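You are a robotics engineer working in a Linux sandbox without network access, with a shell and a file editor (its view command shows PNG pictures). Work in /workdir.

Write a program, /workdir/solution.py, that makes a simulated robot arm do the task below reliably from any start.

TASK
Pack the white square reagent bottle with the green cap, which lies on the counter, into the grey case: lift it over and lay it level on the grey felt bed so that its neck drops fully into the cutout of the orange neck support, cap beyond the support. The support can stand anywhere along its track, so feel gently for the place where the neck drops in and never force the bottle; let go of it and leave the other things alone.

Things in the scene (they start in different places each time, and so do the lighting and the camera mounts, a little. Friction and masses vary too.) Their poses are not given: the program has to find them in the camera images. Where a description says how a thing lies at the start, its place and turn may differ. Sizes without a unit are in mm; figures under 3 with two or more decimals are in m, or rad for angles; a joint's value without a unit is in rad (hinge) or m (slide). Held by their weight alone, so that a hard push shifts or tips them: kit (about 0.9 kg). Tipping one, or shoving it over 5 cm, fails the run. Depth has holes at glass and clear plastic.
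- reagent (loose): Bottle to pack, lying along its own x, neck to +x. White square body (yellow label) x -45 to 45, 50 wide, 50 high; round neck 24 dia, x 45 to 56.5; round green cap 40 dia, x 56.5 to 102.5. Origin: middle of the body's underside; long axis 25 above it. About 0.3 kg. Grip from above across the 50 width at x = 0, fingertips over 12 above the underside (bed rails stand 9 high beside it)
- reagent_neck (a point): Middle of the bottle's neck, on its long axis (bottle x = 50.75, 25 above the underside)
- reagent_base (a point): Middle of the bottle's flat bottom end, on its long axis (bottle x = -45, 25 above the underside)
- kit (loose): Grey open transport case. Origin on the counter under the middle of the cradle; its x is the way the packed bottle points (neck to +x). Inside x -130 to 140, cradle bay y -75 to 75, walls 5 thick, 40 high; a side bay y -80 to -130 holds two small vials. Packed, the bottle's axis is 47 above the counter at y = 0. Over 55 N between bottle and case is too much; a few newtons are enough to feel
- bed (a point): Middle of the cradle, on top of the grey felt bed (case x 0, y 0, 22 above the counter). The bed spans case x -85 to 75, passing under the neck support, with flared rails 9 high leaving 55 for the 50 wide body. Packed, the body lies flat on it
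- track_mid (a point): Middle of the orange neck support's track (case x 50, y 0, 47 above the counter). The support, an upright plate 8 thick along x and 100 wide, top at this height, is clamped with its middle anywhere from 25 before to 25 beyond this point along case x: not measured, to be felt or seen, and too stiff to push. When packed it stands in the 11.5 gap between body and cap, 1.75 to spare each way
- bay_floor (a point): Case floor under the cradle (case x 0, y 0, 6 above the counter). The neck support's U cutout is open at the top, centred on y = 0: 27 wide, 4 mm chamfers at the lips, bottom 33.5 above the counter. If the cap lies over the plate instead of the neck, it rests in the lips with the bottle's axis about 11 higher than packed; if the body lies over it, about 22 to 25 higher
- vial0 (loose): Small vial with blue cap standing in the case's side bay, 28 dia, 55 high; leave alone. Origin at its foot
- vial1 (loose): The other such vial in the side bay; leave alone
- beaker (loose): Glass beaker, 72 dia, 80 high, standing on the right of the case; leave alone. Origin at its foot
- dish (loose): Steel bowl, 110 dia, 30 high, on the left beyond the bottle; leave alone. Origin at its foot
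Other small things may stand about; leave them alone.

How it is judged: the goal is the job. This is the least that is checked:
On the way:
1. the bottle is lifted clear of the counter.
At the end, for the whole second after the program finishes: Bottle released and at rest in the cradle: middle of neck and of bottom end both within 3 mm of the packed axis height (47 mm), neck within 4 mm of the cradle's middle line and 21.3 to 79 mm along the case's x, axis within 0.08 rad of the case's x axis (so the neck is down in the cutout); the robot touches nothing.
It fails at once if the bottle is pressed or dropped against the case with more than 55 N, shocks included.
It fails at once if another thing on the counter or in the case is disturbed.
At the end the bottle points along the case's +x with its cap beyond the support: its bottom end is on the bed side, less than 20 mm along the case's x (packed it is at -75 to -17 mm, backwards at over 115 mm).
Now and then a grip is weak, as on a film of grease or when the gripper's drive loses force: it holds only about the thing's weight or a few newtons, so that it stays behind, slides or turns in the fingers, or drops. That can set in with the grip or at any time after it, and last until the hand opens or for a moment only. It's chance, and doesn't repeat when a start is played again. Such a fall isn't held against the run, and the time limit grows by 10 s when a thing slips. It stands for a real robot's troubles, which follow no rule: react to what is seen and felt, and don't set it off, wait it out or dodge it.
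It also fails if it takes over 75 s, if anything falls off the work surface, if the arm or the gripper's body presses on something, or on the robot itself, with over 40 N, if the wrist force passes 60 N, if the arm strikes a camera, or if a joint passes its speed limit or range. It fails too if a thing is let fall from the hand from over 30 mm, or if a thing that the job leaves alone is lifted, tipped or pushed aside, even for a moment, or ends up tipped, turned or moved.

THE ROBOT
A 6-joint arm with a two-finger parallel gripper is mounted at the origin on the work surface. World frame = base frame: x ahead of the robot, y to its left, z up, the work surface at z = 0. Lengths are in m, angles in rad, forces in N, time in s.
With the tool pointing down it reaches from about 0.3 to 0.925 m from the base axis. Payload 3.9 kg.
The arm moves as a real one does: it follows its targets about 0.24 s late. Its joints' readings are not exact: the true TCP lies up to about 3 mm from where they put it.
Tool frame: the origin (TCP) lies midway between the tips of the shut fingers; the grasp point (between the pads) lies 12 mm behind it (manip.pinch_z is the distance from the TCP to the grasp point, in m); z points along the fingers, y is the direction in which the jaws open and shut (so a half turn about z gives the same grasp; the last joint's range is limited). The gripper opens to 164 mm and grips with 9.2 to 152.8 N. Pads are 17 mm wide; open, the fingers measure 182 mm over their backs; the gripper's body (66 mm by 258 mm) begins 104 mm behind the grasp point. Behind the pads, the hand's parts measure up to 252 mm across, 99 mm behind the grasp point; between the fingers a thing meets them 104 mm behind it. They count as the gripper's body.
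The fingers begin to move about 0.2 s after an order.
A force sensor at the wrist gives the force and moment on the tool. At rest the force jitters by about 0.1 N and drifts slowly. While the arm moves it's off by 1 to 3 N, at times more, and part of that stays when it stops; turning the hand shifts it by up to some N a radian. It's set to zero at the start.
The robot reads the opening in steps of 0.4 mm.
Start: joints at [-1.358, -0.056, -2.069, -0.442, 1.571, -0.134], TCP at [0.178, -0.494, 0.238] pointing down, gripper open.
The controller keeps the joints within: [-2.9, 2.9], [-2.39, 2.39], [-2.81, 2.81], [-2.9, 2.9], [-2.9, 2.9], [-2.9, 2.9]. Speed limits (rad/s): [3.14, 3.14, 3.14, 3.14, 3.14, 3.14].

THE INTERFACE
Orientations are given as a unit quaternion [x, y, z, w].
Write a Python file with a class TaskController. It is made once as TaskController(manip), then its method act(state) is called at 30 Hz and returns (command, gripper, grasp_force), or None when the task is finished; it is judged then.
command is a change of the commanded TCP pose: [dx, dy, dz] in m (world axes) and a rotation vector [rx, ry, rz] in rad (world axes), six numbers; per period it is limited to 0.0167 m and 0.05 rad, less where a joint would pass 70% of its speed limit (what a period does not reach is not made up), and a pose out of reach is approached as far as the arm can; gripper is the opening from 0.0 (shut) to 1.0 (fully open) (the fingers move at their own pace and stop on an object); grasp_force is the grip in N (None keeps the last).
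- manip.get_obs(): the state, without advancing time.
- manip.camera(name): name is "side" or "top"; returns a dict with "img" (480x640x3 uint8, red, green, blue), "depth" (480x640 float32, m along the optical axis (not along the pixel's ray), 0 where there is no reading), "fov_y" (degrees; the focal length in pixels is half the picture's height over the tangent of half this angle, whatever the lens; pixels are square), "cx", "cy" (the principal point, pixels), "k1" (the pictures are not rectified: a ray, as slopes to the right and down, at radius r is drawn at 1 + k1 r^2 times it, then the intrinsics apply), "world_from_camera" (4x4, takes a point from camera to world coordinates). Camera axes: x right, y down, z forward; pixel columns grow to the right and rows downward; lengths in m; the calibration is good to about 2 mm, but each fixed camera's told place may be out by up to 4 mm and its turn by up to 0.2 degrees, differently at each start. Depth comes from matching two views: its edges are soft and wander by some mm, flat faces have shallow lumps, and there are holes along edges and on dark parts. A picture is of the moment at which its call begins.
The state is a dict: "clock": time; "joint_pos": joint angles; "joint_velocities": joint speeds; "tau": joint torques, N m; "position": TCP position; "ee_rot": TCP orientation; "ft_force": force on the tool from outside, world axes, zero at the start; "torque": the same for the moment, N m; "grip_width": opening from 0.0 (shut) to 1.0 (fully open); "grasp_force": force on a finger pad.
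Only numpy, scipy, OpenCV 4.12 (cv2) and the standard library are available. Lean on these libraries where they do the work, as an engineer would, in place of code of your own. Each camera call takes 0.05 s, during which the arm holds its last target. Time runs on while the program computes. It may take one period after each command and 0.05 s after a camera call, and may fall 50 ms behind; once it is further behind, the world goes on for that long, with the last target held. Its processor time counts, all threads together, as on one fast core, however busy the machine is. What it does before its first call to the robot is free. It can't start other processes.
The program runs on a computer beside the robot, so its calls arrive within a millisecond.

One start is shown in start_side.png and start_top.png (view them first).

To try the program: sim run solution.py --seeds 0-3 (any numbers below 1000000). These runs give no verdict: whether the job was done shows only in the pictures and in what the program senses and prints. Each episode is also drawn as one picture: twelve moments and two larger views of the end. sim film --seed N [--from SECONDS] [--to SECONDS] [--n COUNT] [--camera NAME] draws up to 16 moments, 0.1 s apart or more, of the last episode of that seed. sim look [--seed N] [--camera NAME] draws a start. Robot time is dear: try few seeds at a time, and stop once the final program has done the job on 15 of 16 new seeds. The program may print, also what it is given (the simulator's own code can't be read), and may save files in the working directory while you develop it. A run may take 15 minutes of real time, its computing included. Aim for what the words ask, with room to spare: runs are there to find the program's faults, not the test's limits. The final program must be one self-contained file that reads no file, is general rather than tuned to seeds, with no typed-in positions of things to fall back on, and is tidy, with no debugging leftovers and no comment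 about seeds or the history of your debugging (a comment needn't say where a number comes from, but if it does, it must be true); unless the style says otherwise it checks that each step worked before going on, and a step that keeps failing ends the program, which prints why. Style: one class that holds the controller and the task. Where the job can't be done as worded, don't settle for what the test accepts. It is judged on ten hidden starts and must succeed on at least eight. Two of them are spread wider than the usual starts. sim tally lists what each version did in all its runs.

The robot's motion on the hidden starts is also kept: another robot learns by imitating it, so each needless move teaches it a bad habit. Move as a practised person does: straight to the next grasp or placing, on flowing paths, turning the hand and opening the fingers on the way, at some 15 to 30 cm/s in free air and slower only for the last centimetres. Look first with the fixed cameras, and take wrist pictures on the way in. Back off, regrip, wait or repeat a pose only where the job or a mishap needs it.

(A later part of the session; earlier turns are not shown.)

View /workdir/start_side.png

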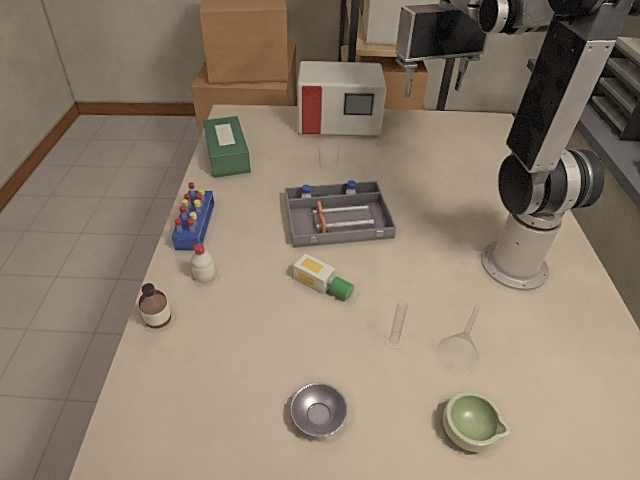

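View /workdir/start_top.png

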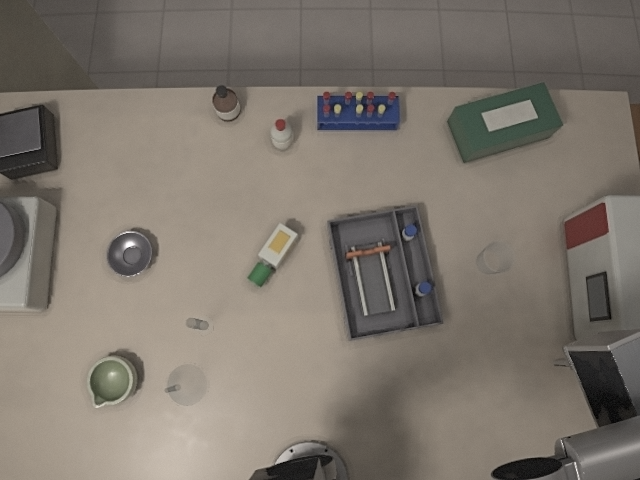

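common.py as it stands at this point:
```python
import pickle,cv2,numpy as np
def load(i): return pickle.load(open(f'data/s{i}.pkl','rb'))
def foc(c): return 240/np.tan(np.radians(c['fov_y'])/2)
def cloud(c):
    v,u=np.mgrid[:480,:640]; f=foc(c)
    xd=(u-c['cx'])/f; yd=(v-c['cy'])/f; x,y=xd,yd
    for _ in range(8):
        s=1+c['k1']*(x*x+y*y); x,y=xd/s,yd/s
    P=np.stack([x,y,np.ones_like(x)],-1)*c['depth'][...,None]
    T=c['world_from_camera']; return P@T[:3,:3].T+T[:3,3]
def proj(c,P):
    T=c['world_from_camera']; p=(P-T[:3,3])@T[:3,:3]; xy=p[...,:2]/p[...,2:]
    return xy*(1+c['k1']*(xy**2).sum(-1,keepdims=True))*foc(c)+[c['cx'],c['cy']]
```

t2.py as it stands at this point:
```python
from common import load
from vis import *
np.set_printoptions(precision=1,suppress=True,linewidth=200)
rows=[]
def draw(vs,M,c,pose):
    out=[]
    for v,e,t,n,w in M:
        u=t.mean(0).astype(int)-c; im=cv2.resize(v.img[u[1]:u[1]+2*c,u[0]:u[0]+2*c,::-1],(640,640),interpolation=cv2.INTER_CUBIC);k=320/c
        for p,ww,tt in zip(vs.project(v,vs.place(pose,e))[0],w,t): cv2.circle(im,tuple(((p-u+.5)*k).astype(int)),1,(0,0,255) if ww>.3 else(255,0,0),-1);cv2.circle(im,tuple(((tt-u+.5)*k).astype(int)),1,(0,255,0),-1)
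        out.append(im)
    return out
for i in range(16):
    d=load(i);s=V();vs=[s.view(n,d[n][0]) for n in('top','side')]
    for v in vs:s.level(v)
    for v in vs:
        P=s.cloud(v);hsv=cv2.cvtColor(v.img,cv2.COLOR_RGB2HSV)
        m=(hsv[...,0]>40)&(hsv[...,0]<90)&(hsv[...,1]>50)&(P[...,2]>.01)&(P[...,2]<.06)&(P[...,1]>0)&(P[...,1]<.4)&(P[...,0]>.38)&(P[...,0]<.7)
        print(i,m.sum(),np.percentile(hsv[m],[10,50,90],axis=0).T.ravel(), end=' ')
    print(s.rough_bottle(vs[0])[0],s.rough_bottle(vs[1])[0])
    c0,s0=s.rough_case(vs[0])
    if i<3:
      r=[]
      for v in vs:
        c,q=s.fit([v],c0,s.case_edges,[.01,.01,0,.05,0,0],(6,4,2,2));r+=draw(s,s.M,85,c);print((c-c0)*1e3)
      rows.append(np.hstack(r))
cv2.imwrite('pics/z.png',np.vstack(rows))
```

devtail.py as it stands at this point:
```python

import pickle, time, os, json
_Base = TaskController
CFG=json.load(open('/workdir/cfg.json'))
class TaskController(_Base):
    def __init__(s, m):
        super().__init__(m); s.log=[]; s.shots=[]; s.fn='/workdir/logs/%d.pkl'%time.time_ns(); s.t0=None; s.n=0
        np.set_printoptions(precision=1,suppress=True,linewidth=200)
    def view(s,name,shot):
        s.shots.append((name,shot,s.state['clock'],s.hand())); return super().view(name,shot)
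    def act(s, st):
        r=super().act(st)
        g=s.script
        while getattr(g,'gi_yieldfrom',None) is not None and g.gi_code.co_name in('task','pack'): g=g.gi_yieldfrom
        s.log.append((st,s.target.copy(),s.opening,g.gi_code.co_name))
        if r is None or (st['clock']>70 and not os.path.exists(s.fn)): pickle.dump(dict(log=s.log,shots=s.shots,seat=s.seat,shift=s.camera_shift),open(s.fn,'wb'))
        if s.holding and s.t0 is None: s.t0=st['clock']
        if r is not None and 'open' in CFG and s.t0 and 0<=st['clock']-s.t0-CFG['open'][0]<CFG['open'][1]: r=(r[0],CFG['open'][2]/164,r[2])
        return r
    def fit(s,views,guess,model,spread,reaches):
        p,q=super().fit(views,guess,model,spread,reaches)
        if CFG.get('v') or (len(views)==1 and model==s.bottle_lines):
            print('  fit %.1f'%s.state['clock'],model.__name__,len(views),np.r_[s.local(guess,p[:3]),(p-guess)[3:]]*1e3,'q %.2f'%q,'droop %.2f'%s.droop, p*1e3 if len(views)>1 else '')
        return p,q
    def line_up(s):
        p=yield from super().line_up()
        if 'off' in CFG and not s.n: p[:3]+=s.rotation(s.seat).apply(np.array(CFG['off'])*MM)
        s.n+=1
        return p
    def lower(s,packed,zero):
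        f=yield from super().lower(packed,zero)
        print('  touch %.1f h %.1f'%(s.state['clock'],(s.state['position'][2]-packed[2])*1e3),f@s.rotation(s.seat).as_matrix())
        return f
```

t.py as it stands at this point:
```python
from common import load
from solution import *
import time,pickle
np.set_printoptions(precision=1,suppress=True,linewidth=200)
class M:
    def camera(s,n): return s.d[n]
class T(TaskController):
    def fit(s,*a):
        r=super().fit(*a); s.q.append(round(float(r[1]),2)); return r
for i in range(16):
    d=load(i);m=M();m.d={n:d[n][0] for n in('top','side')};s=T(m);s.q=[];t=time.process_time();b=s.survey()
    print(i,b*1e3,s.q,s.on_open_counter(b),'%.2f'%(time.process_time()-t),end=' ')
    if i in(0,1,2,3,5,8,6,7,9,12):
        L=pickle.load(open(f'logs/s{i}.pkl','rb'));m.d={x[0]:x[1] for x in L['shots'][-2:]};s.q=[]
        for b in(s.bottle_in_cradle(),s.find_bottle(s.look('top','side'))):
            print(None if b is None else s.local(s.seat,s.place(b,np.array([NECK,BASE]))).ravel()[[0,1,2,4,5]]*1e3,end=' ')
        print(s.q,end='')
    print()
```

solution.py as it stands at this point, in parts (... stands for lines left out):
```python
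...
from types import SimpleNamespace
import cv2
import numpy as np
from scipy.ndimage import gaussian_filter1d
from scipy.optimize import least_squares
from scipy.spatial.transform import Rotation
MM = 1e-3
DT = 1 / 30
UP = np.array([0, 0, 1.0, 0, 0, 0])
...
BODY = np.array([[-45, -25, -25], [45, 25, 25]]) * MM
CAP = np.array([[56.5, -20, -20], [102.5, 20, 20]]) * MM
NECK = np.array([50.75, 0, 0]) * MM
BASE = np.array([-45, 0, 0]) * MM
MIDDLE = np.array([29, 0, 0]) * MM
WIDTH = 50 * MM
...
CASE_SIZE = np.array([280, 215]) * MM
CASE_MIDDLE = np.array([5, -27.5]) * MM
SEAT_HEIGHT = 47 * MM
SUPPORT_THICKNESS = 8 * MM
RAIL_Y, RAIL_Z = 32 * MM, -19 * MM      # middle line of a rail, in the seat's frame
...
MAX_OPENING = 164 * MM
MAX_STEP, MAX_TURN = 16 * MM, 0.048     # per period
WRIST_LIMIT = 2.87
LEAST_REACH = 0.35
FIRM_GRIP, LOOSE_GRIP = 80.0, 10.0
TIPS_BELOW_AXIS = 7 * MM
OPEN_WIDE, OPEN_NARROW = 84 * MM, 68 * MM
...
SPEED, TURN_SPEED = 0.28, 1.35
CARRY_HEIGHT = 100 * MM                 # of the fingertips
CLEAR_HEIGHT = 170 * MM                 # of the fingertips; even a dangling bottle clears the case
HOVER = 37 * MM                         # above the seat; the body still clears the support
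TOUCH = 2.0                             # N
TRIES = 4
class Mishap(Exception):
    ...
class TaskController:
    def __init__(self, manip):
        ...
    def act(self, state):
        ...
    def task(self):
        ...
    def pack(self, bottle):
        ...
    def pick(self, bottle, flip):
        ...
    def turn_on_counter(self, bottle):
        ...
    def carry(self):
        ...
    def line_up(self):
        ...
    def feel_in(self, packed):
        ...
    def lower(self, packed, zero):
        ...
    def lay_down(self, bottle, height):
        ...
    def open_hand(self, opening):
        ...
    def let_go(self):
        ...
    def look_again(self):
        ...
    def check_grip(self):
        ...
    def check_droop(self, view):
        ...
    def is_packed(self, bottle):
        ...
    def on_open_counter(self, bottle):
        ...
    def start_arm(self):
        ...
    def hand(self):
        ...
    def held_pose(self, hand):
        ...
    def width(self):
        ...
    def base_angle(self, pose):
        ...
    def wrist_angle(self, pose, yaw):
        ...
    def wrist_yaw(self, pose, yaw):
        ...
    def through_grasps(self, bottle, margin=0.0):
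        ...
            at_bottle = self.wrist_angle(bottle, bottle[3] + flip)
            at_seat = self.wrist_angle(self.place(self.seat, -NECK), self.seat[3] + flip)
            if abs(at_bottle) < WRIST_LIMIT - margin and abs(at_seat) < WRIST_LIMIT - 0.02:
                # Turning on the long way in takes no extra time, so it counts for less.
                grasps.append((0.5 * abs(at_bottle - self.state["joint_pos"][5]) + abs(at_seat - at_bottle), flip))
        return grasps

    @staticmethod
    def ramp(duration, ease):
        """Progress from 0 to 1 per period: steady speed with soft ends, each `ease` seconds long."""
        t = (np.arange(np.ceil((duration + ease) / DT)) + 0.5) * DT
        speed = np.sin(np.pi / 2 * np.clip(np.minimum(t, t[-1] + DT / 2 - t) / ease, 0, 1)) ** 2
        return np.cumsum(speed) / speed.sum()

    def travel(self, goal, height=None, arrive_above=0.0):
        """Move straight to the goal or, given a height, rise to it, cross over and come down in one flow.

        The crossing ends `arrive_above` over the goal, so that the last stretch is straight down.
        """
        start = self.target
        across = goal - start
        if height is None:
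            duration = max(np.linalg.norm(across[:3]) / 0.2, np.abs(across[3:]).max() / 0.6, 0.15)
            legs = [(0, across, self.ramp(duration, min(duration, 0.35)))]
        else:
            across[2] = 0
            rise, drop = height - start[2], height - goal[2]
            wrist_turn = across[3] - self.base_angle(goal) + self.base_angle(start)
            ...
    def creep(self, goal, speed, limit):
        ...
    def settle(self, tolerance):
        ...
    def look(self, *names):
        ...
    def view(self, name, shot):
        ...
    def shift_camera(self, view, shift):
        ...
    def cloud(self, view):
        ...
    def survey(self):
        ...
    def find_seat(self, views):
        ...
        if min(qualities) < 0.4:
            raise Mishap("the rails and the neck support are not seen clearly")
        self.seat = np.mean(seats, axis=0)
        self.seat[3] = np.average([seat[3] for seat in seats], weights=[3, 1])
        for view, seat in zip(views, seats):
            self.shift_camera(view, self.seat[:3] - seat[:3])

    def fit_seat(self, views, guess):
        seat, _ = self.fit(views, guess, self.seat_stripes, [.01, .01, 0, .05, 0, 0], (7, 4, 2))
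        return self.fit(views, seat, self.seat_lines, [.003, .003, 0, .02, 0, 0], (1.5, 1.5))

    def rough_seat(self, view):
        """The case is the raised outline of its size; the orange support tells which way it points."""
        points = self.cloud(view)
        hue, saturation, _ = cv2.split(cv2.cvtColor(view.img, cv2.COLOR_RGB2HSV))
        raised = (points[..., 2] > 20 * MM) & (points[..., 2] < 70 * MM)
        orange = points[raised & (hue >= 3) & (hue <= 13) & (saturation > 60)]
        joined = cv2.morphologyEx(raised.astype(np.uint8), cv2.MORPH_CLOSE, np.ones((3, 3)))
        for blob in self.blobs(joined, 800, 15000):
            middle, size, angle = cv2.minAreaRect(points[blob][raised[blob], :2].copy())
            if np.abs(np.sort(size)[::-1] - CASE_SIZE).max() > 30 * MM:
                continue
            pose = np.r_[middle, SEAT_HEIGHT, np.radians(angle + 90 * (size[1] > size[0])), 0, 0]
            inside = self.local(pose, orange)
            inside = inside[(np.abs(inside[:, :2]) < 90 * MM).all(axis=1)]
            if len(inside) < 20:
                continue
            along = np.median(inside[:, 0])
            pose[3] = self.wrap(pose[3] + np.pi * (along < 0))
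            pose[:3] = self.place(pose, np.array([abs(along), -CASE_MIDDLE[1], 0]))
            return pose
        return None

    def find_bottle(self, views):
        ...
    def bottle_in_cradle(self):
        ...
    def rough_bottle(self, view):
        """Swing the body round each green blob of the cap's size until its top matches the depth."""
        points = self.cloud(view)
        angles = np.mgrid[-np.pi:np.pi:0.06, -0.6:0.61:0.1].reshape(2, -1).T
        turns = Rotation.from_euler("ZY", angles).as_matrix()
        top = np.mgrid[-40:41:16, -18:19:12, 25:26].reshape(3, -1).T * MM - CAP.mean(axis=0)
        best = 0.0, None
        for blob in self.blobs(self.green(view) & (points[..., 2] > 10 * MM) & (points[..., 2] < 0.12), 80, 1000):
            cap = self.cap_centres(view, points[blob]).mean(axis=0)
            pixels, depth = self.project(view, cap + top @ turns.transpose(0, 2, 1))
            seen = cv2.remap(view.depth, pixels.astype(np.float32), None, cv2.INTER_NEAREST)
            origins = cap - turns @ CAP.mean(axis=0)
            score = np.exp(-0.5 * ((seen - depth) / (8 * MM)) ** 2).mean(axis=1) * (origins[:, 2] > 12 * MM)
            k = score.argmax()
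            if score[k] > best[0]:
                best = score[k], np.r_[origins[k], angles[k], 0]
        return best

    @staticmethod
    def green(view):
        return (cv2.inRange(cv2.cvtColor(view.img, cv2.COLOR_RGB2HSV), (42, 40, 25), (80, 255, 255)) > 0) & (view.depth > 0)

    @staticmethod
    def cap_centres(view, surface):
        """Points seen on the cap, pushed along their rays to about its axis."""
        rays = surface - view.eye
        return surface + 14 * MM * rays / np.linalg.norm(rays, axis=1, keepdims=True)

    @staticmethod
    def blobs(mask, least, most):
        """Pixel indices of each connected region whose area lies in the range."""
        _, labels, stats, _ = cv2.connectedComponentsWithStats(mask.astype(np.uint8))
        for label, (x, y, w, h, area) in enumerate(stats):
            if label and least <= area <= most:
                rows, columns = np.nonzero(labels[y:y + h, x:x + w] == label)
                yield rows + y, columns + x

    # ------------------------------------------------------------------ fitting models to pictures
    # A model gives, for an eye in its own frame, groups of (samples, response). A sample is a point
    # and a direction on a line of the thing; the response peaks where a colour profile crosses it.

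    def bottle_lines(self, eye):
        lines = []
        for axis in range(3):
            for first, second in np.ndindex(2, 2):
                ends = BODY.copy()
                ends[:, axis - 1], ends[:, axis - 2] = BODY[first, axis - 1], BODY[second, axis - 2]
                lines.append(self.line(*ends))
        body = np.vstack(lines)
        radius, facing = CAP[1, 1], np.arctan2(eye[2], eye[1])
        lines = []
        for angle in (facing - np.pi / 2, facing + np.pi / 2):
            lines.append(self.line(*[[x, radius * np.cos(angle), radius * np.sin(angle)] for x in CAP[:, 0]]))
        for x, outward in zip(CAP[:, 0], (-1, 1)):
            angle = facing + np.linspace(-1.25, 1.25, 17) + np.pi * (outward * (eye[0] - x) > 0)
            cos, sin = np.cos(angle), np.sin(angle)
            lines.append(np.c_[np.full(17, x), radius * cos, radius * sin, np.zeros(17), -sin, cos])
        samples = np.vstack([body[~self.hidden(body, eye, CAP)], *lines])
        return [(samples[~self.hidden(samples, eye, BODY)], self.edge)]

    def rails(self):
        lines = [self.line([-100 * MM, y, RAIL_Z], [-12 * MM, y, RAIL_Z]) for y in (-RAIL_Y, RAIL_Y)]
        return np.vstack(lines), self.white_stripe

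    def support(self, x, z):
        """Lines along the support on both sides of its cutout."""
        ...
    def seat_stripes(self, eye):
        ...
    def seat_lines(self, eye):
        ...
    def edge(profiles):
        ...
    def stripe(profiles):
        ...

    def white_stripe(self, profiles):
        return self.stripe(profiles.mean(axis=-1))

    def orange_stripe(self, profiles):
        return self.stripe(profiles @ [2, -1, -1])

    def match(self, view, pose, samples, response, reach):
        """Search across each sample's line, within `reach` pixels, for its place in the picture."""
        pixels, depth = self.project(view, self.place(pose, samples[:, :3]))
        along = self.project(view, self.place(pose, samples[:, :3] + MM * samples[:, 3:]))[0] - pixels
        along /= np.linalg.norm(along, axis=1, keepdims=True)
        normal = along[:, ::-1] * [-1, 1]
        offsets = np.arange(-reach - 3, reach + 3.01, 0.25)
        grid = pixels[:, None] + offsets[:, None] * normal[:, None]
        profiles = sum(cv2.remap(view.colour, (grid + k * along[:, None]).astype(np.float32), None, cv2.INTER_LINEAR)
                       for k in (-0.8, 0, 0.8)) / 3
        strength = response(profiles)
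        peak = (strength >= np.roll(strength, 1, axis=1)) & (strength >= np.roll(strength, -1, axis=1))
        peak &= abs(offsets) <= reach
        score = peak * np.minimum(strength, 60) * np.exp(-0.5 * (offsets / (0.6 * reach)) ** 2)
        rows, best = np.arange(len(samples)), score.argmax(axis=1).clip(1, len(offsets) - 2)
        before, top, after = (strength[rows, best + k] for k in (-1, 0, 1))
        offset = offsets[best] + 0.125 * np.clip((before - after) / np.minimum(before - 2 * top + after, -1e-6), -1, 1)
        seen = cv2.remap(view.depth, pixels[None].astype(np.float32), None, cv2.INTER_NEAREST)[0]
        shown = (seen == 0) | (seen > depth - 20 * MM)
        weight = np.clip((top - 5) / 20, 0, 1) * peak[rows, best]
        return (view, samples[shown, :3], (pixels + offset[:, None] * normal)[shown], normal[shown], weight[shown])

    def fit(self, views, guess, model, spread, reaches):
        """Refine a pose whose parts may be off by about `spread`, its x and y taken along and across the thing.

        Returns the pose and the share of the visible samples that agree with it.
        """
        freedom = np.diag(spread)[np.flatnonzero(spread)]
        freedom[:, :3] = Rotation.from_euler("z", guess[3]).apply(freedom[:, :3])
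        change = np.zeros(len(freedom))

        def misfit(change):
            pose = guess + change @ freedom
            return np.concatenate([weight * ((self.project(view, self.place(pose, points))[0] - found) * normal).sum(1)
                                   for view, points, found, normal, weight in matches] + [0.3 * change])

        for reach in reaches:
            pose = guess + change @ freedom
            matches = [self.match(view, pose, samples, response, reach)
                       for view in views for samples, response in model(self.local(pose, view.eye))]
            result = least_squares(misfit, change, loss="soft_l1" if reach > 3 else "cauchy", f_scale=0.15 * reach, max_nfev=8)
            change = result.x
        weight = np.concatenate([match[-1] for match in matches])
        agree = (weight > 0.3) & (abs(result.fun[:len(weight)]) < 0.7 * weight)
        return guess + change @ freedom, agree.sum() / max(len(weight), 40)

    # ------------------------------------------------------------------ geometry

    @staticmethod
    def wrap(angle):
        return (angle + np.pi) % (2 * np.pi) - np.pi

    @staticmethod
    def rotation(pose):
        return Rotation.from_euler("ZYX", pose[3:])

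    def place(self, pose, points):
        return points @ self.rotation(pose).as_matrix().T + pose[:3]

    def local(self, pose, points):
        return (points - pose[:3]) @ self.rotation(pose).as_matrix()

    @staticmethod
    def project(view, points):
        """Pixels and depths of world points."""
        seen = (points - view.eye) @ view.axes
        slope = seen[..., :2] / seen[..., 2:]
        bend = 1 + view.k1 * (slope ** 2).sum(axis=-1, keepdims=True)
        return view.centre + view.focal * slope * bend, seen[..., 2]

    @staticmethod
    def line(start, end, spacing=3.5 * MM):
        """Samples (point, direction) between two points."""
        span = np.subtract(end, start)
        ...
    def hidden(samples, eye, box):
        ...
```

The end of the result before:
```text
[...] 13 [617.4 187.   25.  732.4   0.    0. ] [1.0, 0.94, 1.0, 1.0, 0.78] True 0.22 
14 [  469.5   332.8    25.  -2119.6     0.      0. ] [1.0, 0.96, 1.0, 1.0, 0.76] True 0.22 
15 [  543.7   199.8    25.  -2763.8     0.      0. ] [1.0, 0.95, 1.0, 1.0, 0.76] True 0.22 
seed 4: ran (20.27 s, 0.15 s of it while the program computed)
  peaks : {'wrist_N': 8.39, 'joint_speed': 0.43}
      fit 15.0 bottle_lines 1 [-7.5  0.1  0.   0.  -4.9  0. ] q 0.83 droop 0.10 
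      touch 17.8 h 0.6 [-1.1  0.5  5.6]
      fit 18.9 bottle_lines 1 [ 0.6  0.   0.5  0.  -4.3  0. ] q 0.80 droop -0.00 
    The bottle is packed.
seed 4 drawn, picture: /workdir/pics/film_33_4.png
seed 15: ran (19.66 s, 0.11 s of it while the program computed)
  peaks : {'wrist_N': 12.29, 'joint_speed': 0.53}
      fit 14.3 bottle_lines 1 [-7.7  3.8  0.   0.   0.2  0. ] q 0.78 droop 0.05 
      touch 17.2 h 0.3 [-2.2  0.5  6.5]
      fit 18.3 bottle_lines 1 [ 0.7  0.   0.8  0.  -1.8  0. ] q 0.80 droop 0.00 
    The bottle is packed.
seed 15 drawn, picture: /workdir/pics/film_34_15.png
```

```bash
cd /workdir; cat > t2.py <<'E'
from common import load
from solution import *
class M:
    def camera(s,n): return s.d[n]
acc={k:[] for k in'tlr'}
X,Y=np.meshgrid(np.arange(-55,55.1,.25)*MM,np.arange(-35,35.1,.25)*MM)
for i in range(16):
    d=load(i);m=M();m.d={n:d[n][0] for n in('top','side')};s=TaskController(m);b=s.survey()
    for v in s.look('top','side'):
        b1=s.fit([v],b,s.bottle_lines,[.01,.01,0,.1,0,0],(3,2,2))[0];e=s.local(b1,v.eye);e/=np.linalg.norm(e)
        for k,P,c in(('t',[X,Y,0*X+.025],e[2]),('l',[X,0*X+.025,Y],e[1]),('r',[X,0*X-.025,Y],-e[1])):
            if c>.4: acc[k].append(cv2.remap(v.colour,s.project(v,s.place(b1,np.stack(P,-1)))[0].astype('f4'),None,cv2.INTER_CUBIC))
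o=[]
for k in acc:
    a=np.mean(acc[k],0);y=a[...,0]-a[...,2];o.append(a[::-1,:,::-1])
    gx=np.gradient(y[110:170].mean(0));gy=np.gradient(y[:,150:250].mean(1))
    print(k,len(acc[k]),X[0,60+gx[60:-60].argmax()],X[0,60+gx[60:-60].argmin()],Y[50+gy[50:-50].argmax(),0],Y[50+gy[50:-50].argmin(),0])
cv2.imwrite('pics/z.png',np.hstack(o))
E
python3 t2.py
```

View /workdir/pics/z.png

View /workdir/pics/film_34_15.png

```text
t 32 -0.03 0.01825 -0.01425 0.014750000000000001
l 6 -0.03175 0.01925 -0.012 0.01675
r 4 -0.0315 0.018000000000000002 -0.0125 0.017
[ WARN:0@4.581] global loadsave.cpp:1063 imwrite_ Unsupported depth image for selected encoder is fallbacked to CV_8U.
```

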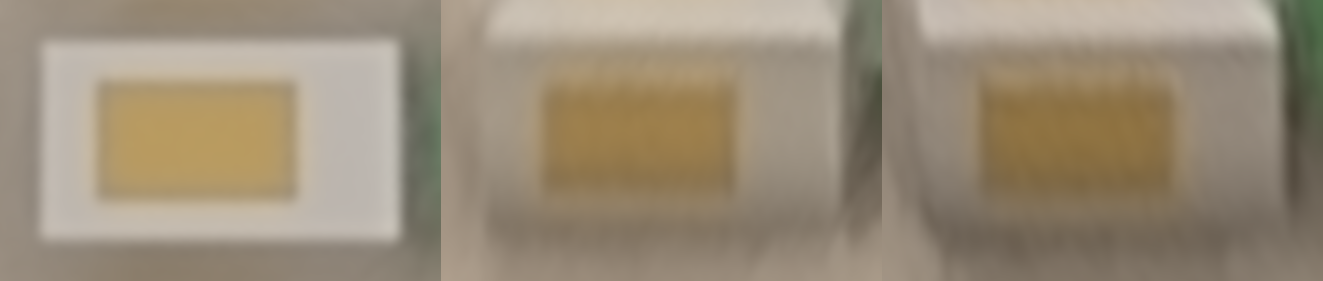

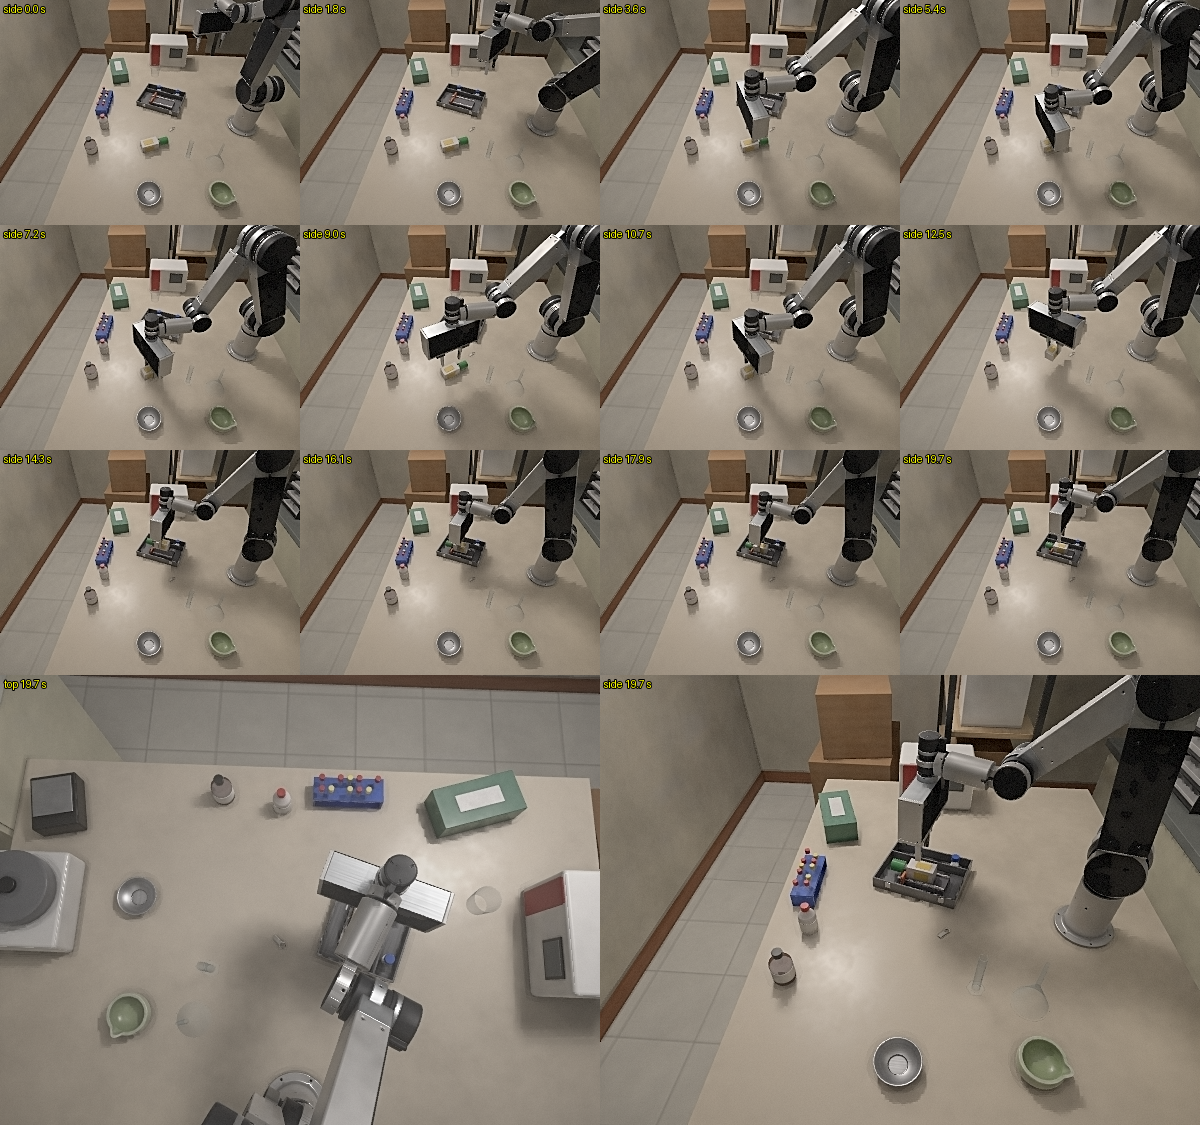

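```bash
cd /workdir; cat > edit.py <<'E'
s=open('solution.py').read()
def rep(a,b,n=1):
    global s
    assert s.count(a)>=1,a
    s=s.replace(a,b)
a=s.index("    def bottle_lines(");b=s.index("    def rails(")
s=s[:a]+'''    def body(self, eye):
        lines = []
        for axis, first, second in np.ndindex(3, 2, 2):
            ends = BODY.copy()
            ends[:, axis - 1], ends[:, axis - 2] = BODY[first, axis - 1], BODY[second, axis - 2]
            lines.append(self.line(*ends))
        samples = np.vstack(lines)
        return samples[~self.hidden(samples, eye, BODY) & ~self.hidden(samples, eye, CAP)]

    def cap(self, eye):
        radius, facing = CAP[1, 1], np.arctan2(eye[2], eye[1])
        lines = [self.line(*[[x, radius * np.cos(angle), radius * np.sin(angle)] for x in CAP[:, 0]])
                 for angle in (facing - np.pi / 2, facing + np.pi / 2)]
        for x, outward in zip(CAP[:, 0], (-1, 1)):
            angle = facing + np.linspace(-1.25, 1.25, 17) + np.pi * (outward * (eye[0] - x) > 0)
            cos, sin = np.cos(angle), np.sin(angle)
            lines.append(np.c_[np.full(17, x), radius * cos, radius * sin, np.zeros(17), -sin, cos])
        samples = np.vstack(lines)
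        return samples[~self.hidden(samples, eye, BODY)]

    def labels(self, eye):
        """The outlines of the labels on the long faces turned to the eye."""
        lines = []
        for turn in Rotation.from_euler("x", np.arange(4)[:, None] * np.pi / 2).as_matrix():
            if turn[:, 2] @ eye > 0.3 * np.linalg.norm(eye):
                corners = LABEL @ turn.T
                lines += [self.line(corners[k - 1], corners[k]) for k in range(4)]
        return np.vstack(lines or [np.empty((0, 6))])

    def bottle_colours(self, eye):
        labels = self.labels(eye)
        return [(self.cap(eye), self.green_edge), (labels, self.yellow_edge), (labels, None)]

    def bottle_lines(self, eye):
        labels = self.labels(eye)
        return [(np.vstack([self.body(eye), self.cap(eye), labels]), self.edge), (labels, None)]

'''+s[b:]
a=s.index("    @staticmethod\n    def edge(");b=s.index("    @staticmethod\n    def stripe(")
s=s[:a]+'''    @staticmethod
    def step(profiles, width=3):
        return np.roll(profiles, -width, axis=1) - np.roll(profiles, width, axis=1)

    def edge(self, profiles):
        step = self.step(profiles)
        return np.sqrt(step.mean(axis=-1) ** 2 + 4 * step.var(axis=-1))

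    def green_edge(self, profiles):
        return 2 * abs(self.step(np.maximum(profiles @ [-1, 1, 0], 0), 6))

    def yellow_edge(self, profiles):
        return abs(self.step(np.maximum(profiles @ [1, 0, -1], 15), 6))

'''+s[b:]
a=s.index("    def match(");b=s.index("    # ------------------------------------------------------------------ geometry")
s=s[:a]+'''    def match(self, view, pose, samples, response, reach):
        """Find the samples that nothing covers in the picture, within `reach` pixels across their lines.

        Returns their points, the (column, row, depth) found, the direction in which that counts, and weights.
        """
        found = self.project(view, self.place(pose, samples[:, :3]))
        seen = self.read(view.depth, found[None])[0]
        shown = (seen == 0) | (seen > found[:, 2] - 25 * MM)
        if response is None:
            found[:, 2] = seen
            direction, weight = np.tile([0, 0, DEPTH_WEIGHT], (len(seen), 1)), 1.0 * (seen > 0)
        else:
            along = (self.project(view, self.place(pose, samples[:, :3] + MM * samples[:, 3:])) - found) * [1, 1, 0]
            along /= np.linalg.norm(along, axis=1, keepdims=True)
            direction = along[:, [1, 0, 2]] * [-1, 1, 0]
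            offsets = np.arange(-reach - 3, reach + 3.01, 0.25)
            grid = found[:, None] + offsets[:, None] * direction[:, None]
            profiles = np.mean([self.read(view.colour, grid + k * along[:, None], cv2.INTER_LINEAR)
                                for k in (-0.8, 0, 0.8)], axis=0)
            offset, weight = self.nearest_peak(response(profiles), offsets, reach)
            found += offset[:, None] * direction
        return samples[shown, :3], found[shown], direction[shown], weight[shown]

    @staticmethod
    def nearest_peak(strength, offsets, reach):
        """Per row, the offset of a strong peak near zero, refined by a parabola, and a weight for it."""
        peak = (strength >= np.roll(strength, 1, axis=1)) & (strength >= np.roll(strength, -1, axis=1))
        peak &= abs(offsets) <= reach
        score = peak * np.minimum(strength, 60) * np.exp(-0.5 * (offsets / (0.6 * reach)) ** 2)
        rows, best = np.arange(len(strength)), score.argmax(axis=1).clip(1, len(offsets) - 2)
        before, top, after = (strength[rows, best + k] for k in (-1, 0, 1))
        vertex = 0.5 * np.clip((before - after) / np.minimum(before - 2 * top + after, -1e-6), -1, 1)
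        return offsets[best] + vertex * (offsets[1] - offsets[0]), np.clip((top - 5) / 20, 0, 1) * peak[rows, best]

    def fit(self, views, guess, spread, stages):
        """Refine a pose through stages of (model, reach); return it and the share of line samples that agree.

        `spread` is about how far each part of the guess may be off, x and y taken along and across the thing.
        """
        freedom = np.diag(spread)[np.flatnonzero(spread)]
        freedom[:, :3] = Rotation.from_euler("z", guess[3]).apply(freedom[:, :3])
        change = np.zeros(len(freedom))

        def misfit(change):
            moved = self.place(guess + change @ freedom, points)
            seen = np.vstack([self.project(view, part) for view, part in zip(views, np.split(moved, splits))])
            return np.r_[weight * ((seen - found) * direction).sum(axis=1), 0.3 * change]

        for model, reach in stages:
            pose = guess + change @ freedom
            matches = [[self.match(view, pose, samples, response, reach)
                        for samples, response in model(self.local(pose, view.eye)) if len(samples)] for view in views]
            splits = np.cumsum([sum(len(match[0]) for match in of_view) for of_view in matches])[:-1]
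            points, found, direction, weight = map(np.concatenate, zip(*sum(matches, [])))
            result = least_squares(misfit, change, loss="soft_l1" if reach > 3 else "cauchy",
                                   f_scale=0.15 * reach, max_nfev=8)
            change = result.x
        agree = ((weight > 0.3) & (abs(result.fun[:len(weight)]) < 0.7 * weight))[direction[:, 2] == 0]
        return guess + change @ freedom, agree.sum() / max(len(agree), 40)

    def fit_bottle(self, views, guess, spread):
        stages = [(self.bottle_colours, 9), (self.bottle_colours, 4), (self.bottle_lines, 2), (self.bottle_lines, 2)]
        return self.fit(views, guess, spread, stages)

    def fit_seat(self, views, guess):
        stages = [(self.seat_stripes, reach) for reach in (7, 4, 2)] + 2 * [(self.seat_lines, 1.5)]
        return self.fit(views, guess, [.01, .01, 0, .05, 0, 0], stages)

'''+s[b:]
a=s.index("    def fit_seat(");b=s.index("    def rough_seat(")
s=s[:a]+s[b:]
import re
s=re.sub(r"self\.fit\((.*?), self\.bottle_lines, (\[.*?\]), \([\d, ]+\)\)",r"self.fit_bottle(\1, \2)",s)
rep('''        """Pixels and depths of world points."""''','''        """(column, row, depth) of world points."""''')
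rep("        return view.centre + view.focal * slope * bend, seen[..., 2]\n",'''        return np.concatenate([view.centre + view.focal * slope * bend, seen[..., 2:]], axis=-1)

    @staticmethod
    def read(image, pixels, interpolation=cv2.INTER_NEAREST):
        return cv2.remap(image, pixels[..., :2].astype(np.float32), None, interpolation)
''')
rep('''            pixels, depth = self.project(view, cap + top @ turns.transpose(0, 2, 1))
            seen = cv2.remap(view.depth, pixels.astype(np.float32), None, cv2.INTER_NEAREST)
''','''            expected = self.project(view, cap + top @ turns.transpose(0, 2, 1))
            error = self.read(view.depth, expected) - expected[..., 2]
''')
rep("((seen - depth) / (8 * MM))","(error / (8 * MM))")
rep("NECK = np","LABEL = np.array([[-31, -15, 25], [19, -15, 25], [19, 15, 25], [-31, 15, 25]]) * MM\nNECK = np")
rep("TRIES = 4\n","TRIES = 4\n\nDEPTH_WEIGHT = 0.1 / MM                 # a depth error of 10 mm counts like one pixel\n")
rep("where a colour profile crosses it.\n","where a colour profile crosses it.\n    # Samples without a response are compared with the depth instead.\n")
open('solution.py','w').write(s)
s=open('devtail.py').read()
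rep("def fit(s,views,guess,model,spread,reaches)","def fit_bottle(s,views,guess,spread)")
rep("super().fit(views,guess,model,spread,reaches)","super().fit_bottle(views,guess,spread)")
rep("(len(views)==1 and model==s.bottle_lines)","s.state['clock']>0");rep("model.__name__,","")
open('devtail.py','w').write(s)
E
python3 edit.py; python3 t.py
cat > t3.py <<'E'
from solution import *
import pickle,sys
np.set_printoptions(precision=1,suppress=True,linewidth=200)
class M:
    def camera(s,n): return s.d[n]
for i in (0,1,2,3,5,8,6,7,9,12):
    L=pickle.load(open(f'logs/s{i}.pkl','rb'));m=M();m.d={x[0]:x[1] for x in L['shots'][:2]};s=TaskController(m);s.survey()
    n,sh,c,h=L['shots'][2];v=[s.view(n,sh)];g=np.r_[h[:3]+[0,0,.007],s.seat[3],0,0];o=[]
    for d in([0,0,0,0,0,0],[.012,.006,0,0,0,0],[-.012,-.006,0,0,.15,0],[.005,-.008,0,0,-.15,0]):
        p,q=s.fit_bottle(v,g+d,[.01,.01,0,0,.05,0]);o+=[s.local(g,p[:3])[:2]*1e3,round(p[4]*1e3),round(q,2)]
    print(i,*o, s.local(g,s.fit_bottle(v,g,[.01,.01,.01,0,.05,0])[0][:3])*1e3)
E
python3 t3.py
```

```text
0 [ 525.9  308.    25.  -902.2    0.     0. ] [1.0, 1.0, 0.76] True 0.23 [1.4 0.  0.4 0.  0.2] [  9.9 -13.7 -12.1   2.9   3.5] [0.72, 0.46, 0.32, 0.46]
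1 [556.1 257.1  25.  515.2   0.    0. ] [0.99, 1.0, 0.74] True 0.24 [ 1.4  0.   2.2 -0.  -0.7] [-0.5 -4.6 -1.5 -0.9 -1.1] [0.74, 0.63, 0.56, 0.73]
2 [537.5 282.5  25.  893.2   0.    0. ] [0.95, 0.99, 0.89] True 0.20 [ 1.1  0.   0.4 -0.   0.2] [ 1.8 -1.2 -0.6 -2.6 -1.7] [0.75, 0.75, 0.69, 0.65]
3 [635.7 136.7  25.  994.    0.    0. ] [0.99, 1.0, 0.85] True 0.21 [0.6 0.  1.4 0.  0.6] [ 0.3 -2.3 -0.4 -1.6 -0.6] [0.8, 0.79, 0.56, 0.79]
4 [  582.2   185.2    25.  -3008.      0.      0. ] [1.0, 0.99, 0.72] True 0.21 
5 [  506.2   246.2    25.  -1330.4     0.      0. ] [0.97, 1.0, 0.76] True 0.23 [ 1.7  0.  -0.3 -0.  -2.2] [ 1.8 -0.6 -0.3 -1.5 -1.4] [0.78, 0.76, 0.41, 0.71]
6 [540.8 268.9  25.  325.2   0.    0. ] [1.0, 0.88, 0.81] True 0.22 [ 2.2 -0.   1.6 -0.  -0.4] [ 2.1 -1.2  1.3 -0.2  0.6] [0.74, 0.79, 0.43, 0.56]
7 [ 552.4  153.4   25.  -957.     0.     0. ] [0.97, 1.0, 0.82] True 0.23 [ 1.   0.   0.5  0.  -0.7] [ 1.1  1.3  1.9 -1.  -0.5] [0.78, 0.81, 0.58, 0.77]
8 [ 451.2  117.4   25.  -560.     0.     0. ] [0.96, 0.97, 0.78] True 0.24 [ 1.1 -0.   0.7  0.   1. ] [ 0.6 -2.6 -1.2 -2.1 -0.1] [0.8, 0.81, 0.72, 0.61]
9 [  579.3   136.4    25.  -2236.6     0.      0. ] [0.99, 1.0, 0.73] True 0.24 [ 1.7  0.   1.2 -0.  -0.8] [ 0.3 -4.4 -2.4 -2.4 -0.7] [0.78, 0.7, 0.59, 0.75]
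10 [  478.3   193.     25.  -1928.1     0.      0. ] [1.0, 1.0, 0.8] True 0.23 
11 [ 423.   348.1   25.  -713.     0.     0. ] [0.96, 0.96, 0.71] True 0.23 
12 [  642.1   130.6    25.  -2562.6     0.      0. ] [0.96, 1.0, 0.78] True 0.22 [ 0.7 -0.   0.3  0.   0.5] [ 0.8 -0.3  0.2 -0.8  0.4] [0.81, 0.78, 0.69, 0.79]
13 [617.5 186.7  25.  737.    0.    0. ] [0.94, 1.0, 0.85] True 0.21 
14 [  469.5   332.9    25.  -2119.      0.      0. ] [0.95, 1.0, 0.8] True 0.22 
15 [  543.6   200.1    25.  -2760.5     0.      0. ] [0.96, 1.0, 0.81] True 0.23 
0 [-1.2  1.6] 1 0.77 [-1.2  1.6] 1 0.77 [-1.2  1.6] 1 0.77 [-1.2  1.6] 2 0.76 [-0.5 -0.2 -1.9]
1 [0.6 3.4] -11 0.78 [0.6 3.4] -11 0.76 [0.6 3.4] -11 0.78 [0.6 3.4] -11 0.77 [1.5 6.2 2.5]
2 [-1.7  4.5] -5 0.92 [-1.7  4.5] -6 0.92 [-1.7  4.5] -6 0.92 [-1.7  4.5] -6 0.92 [-1.5  3.8 -0.6]
3 [-0.1  3.3] 3 0.88 [-0.1  3.3] 3 0.88 [-0.2  3.3] 3 0.88 [-0.1  3.3] 3 0.87 [-0.3  2.3 -1. ]
5 [-1.3  2.3] -12 0.83 [-1.3  2.3] -12 0.84 [-1.3  2.3] -12 0.84 [-1.3  2.3] -12 0.84 [-1.   0.9 -1.7]
8 [-2.8 -1.6] -11 0.74 [-2.8 -1.5] -11 0.74 [-2.8 -1.5] -11 0.74 [-2.8 -1.5] -11 0.75 [-2.6 -0.4  1.2]
6 [-1.4  1.3] -16 0.77 [-1.4  1.3] -16 0.77 [-1.4  1.3] -16 0.77 [-1.4  1.3] -16 0.77 [-1.6  2.6  1.4]
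7 [1.2 2.8] -13 0.88 [1.2 2.8] -13 0.88 [1.2 2.8] -13 0.89 [1.2 2.8] -13 0.89 [ 1.2  2.2 -0.7]
9 [8.1 5.3] 5 0.81 [8.1 5.3] 5 0.81 [8.1 5.3] 5 0.81 [8.1 5.3] 5 0.81 [ 7.3  1.1 -4. ]
12 [-1.4  5.8] -1 0.68 [-1.4  5.9] -1 0.68 [-1.4  5.8] -1 0.68 [-1.4  5.8] -1 0.68 [-0.8  4.3 -1.5]
```

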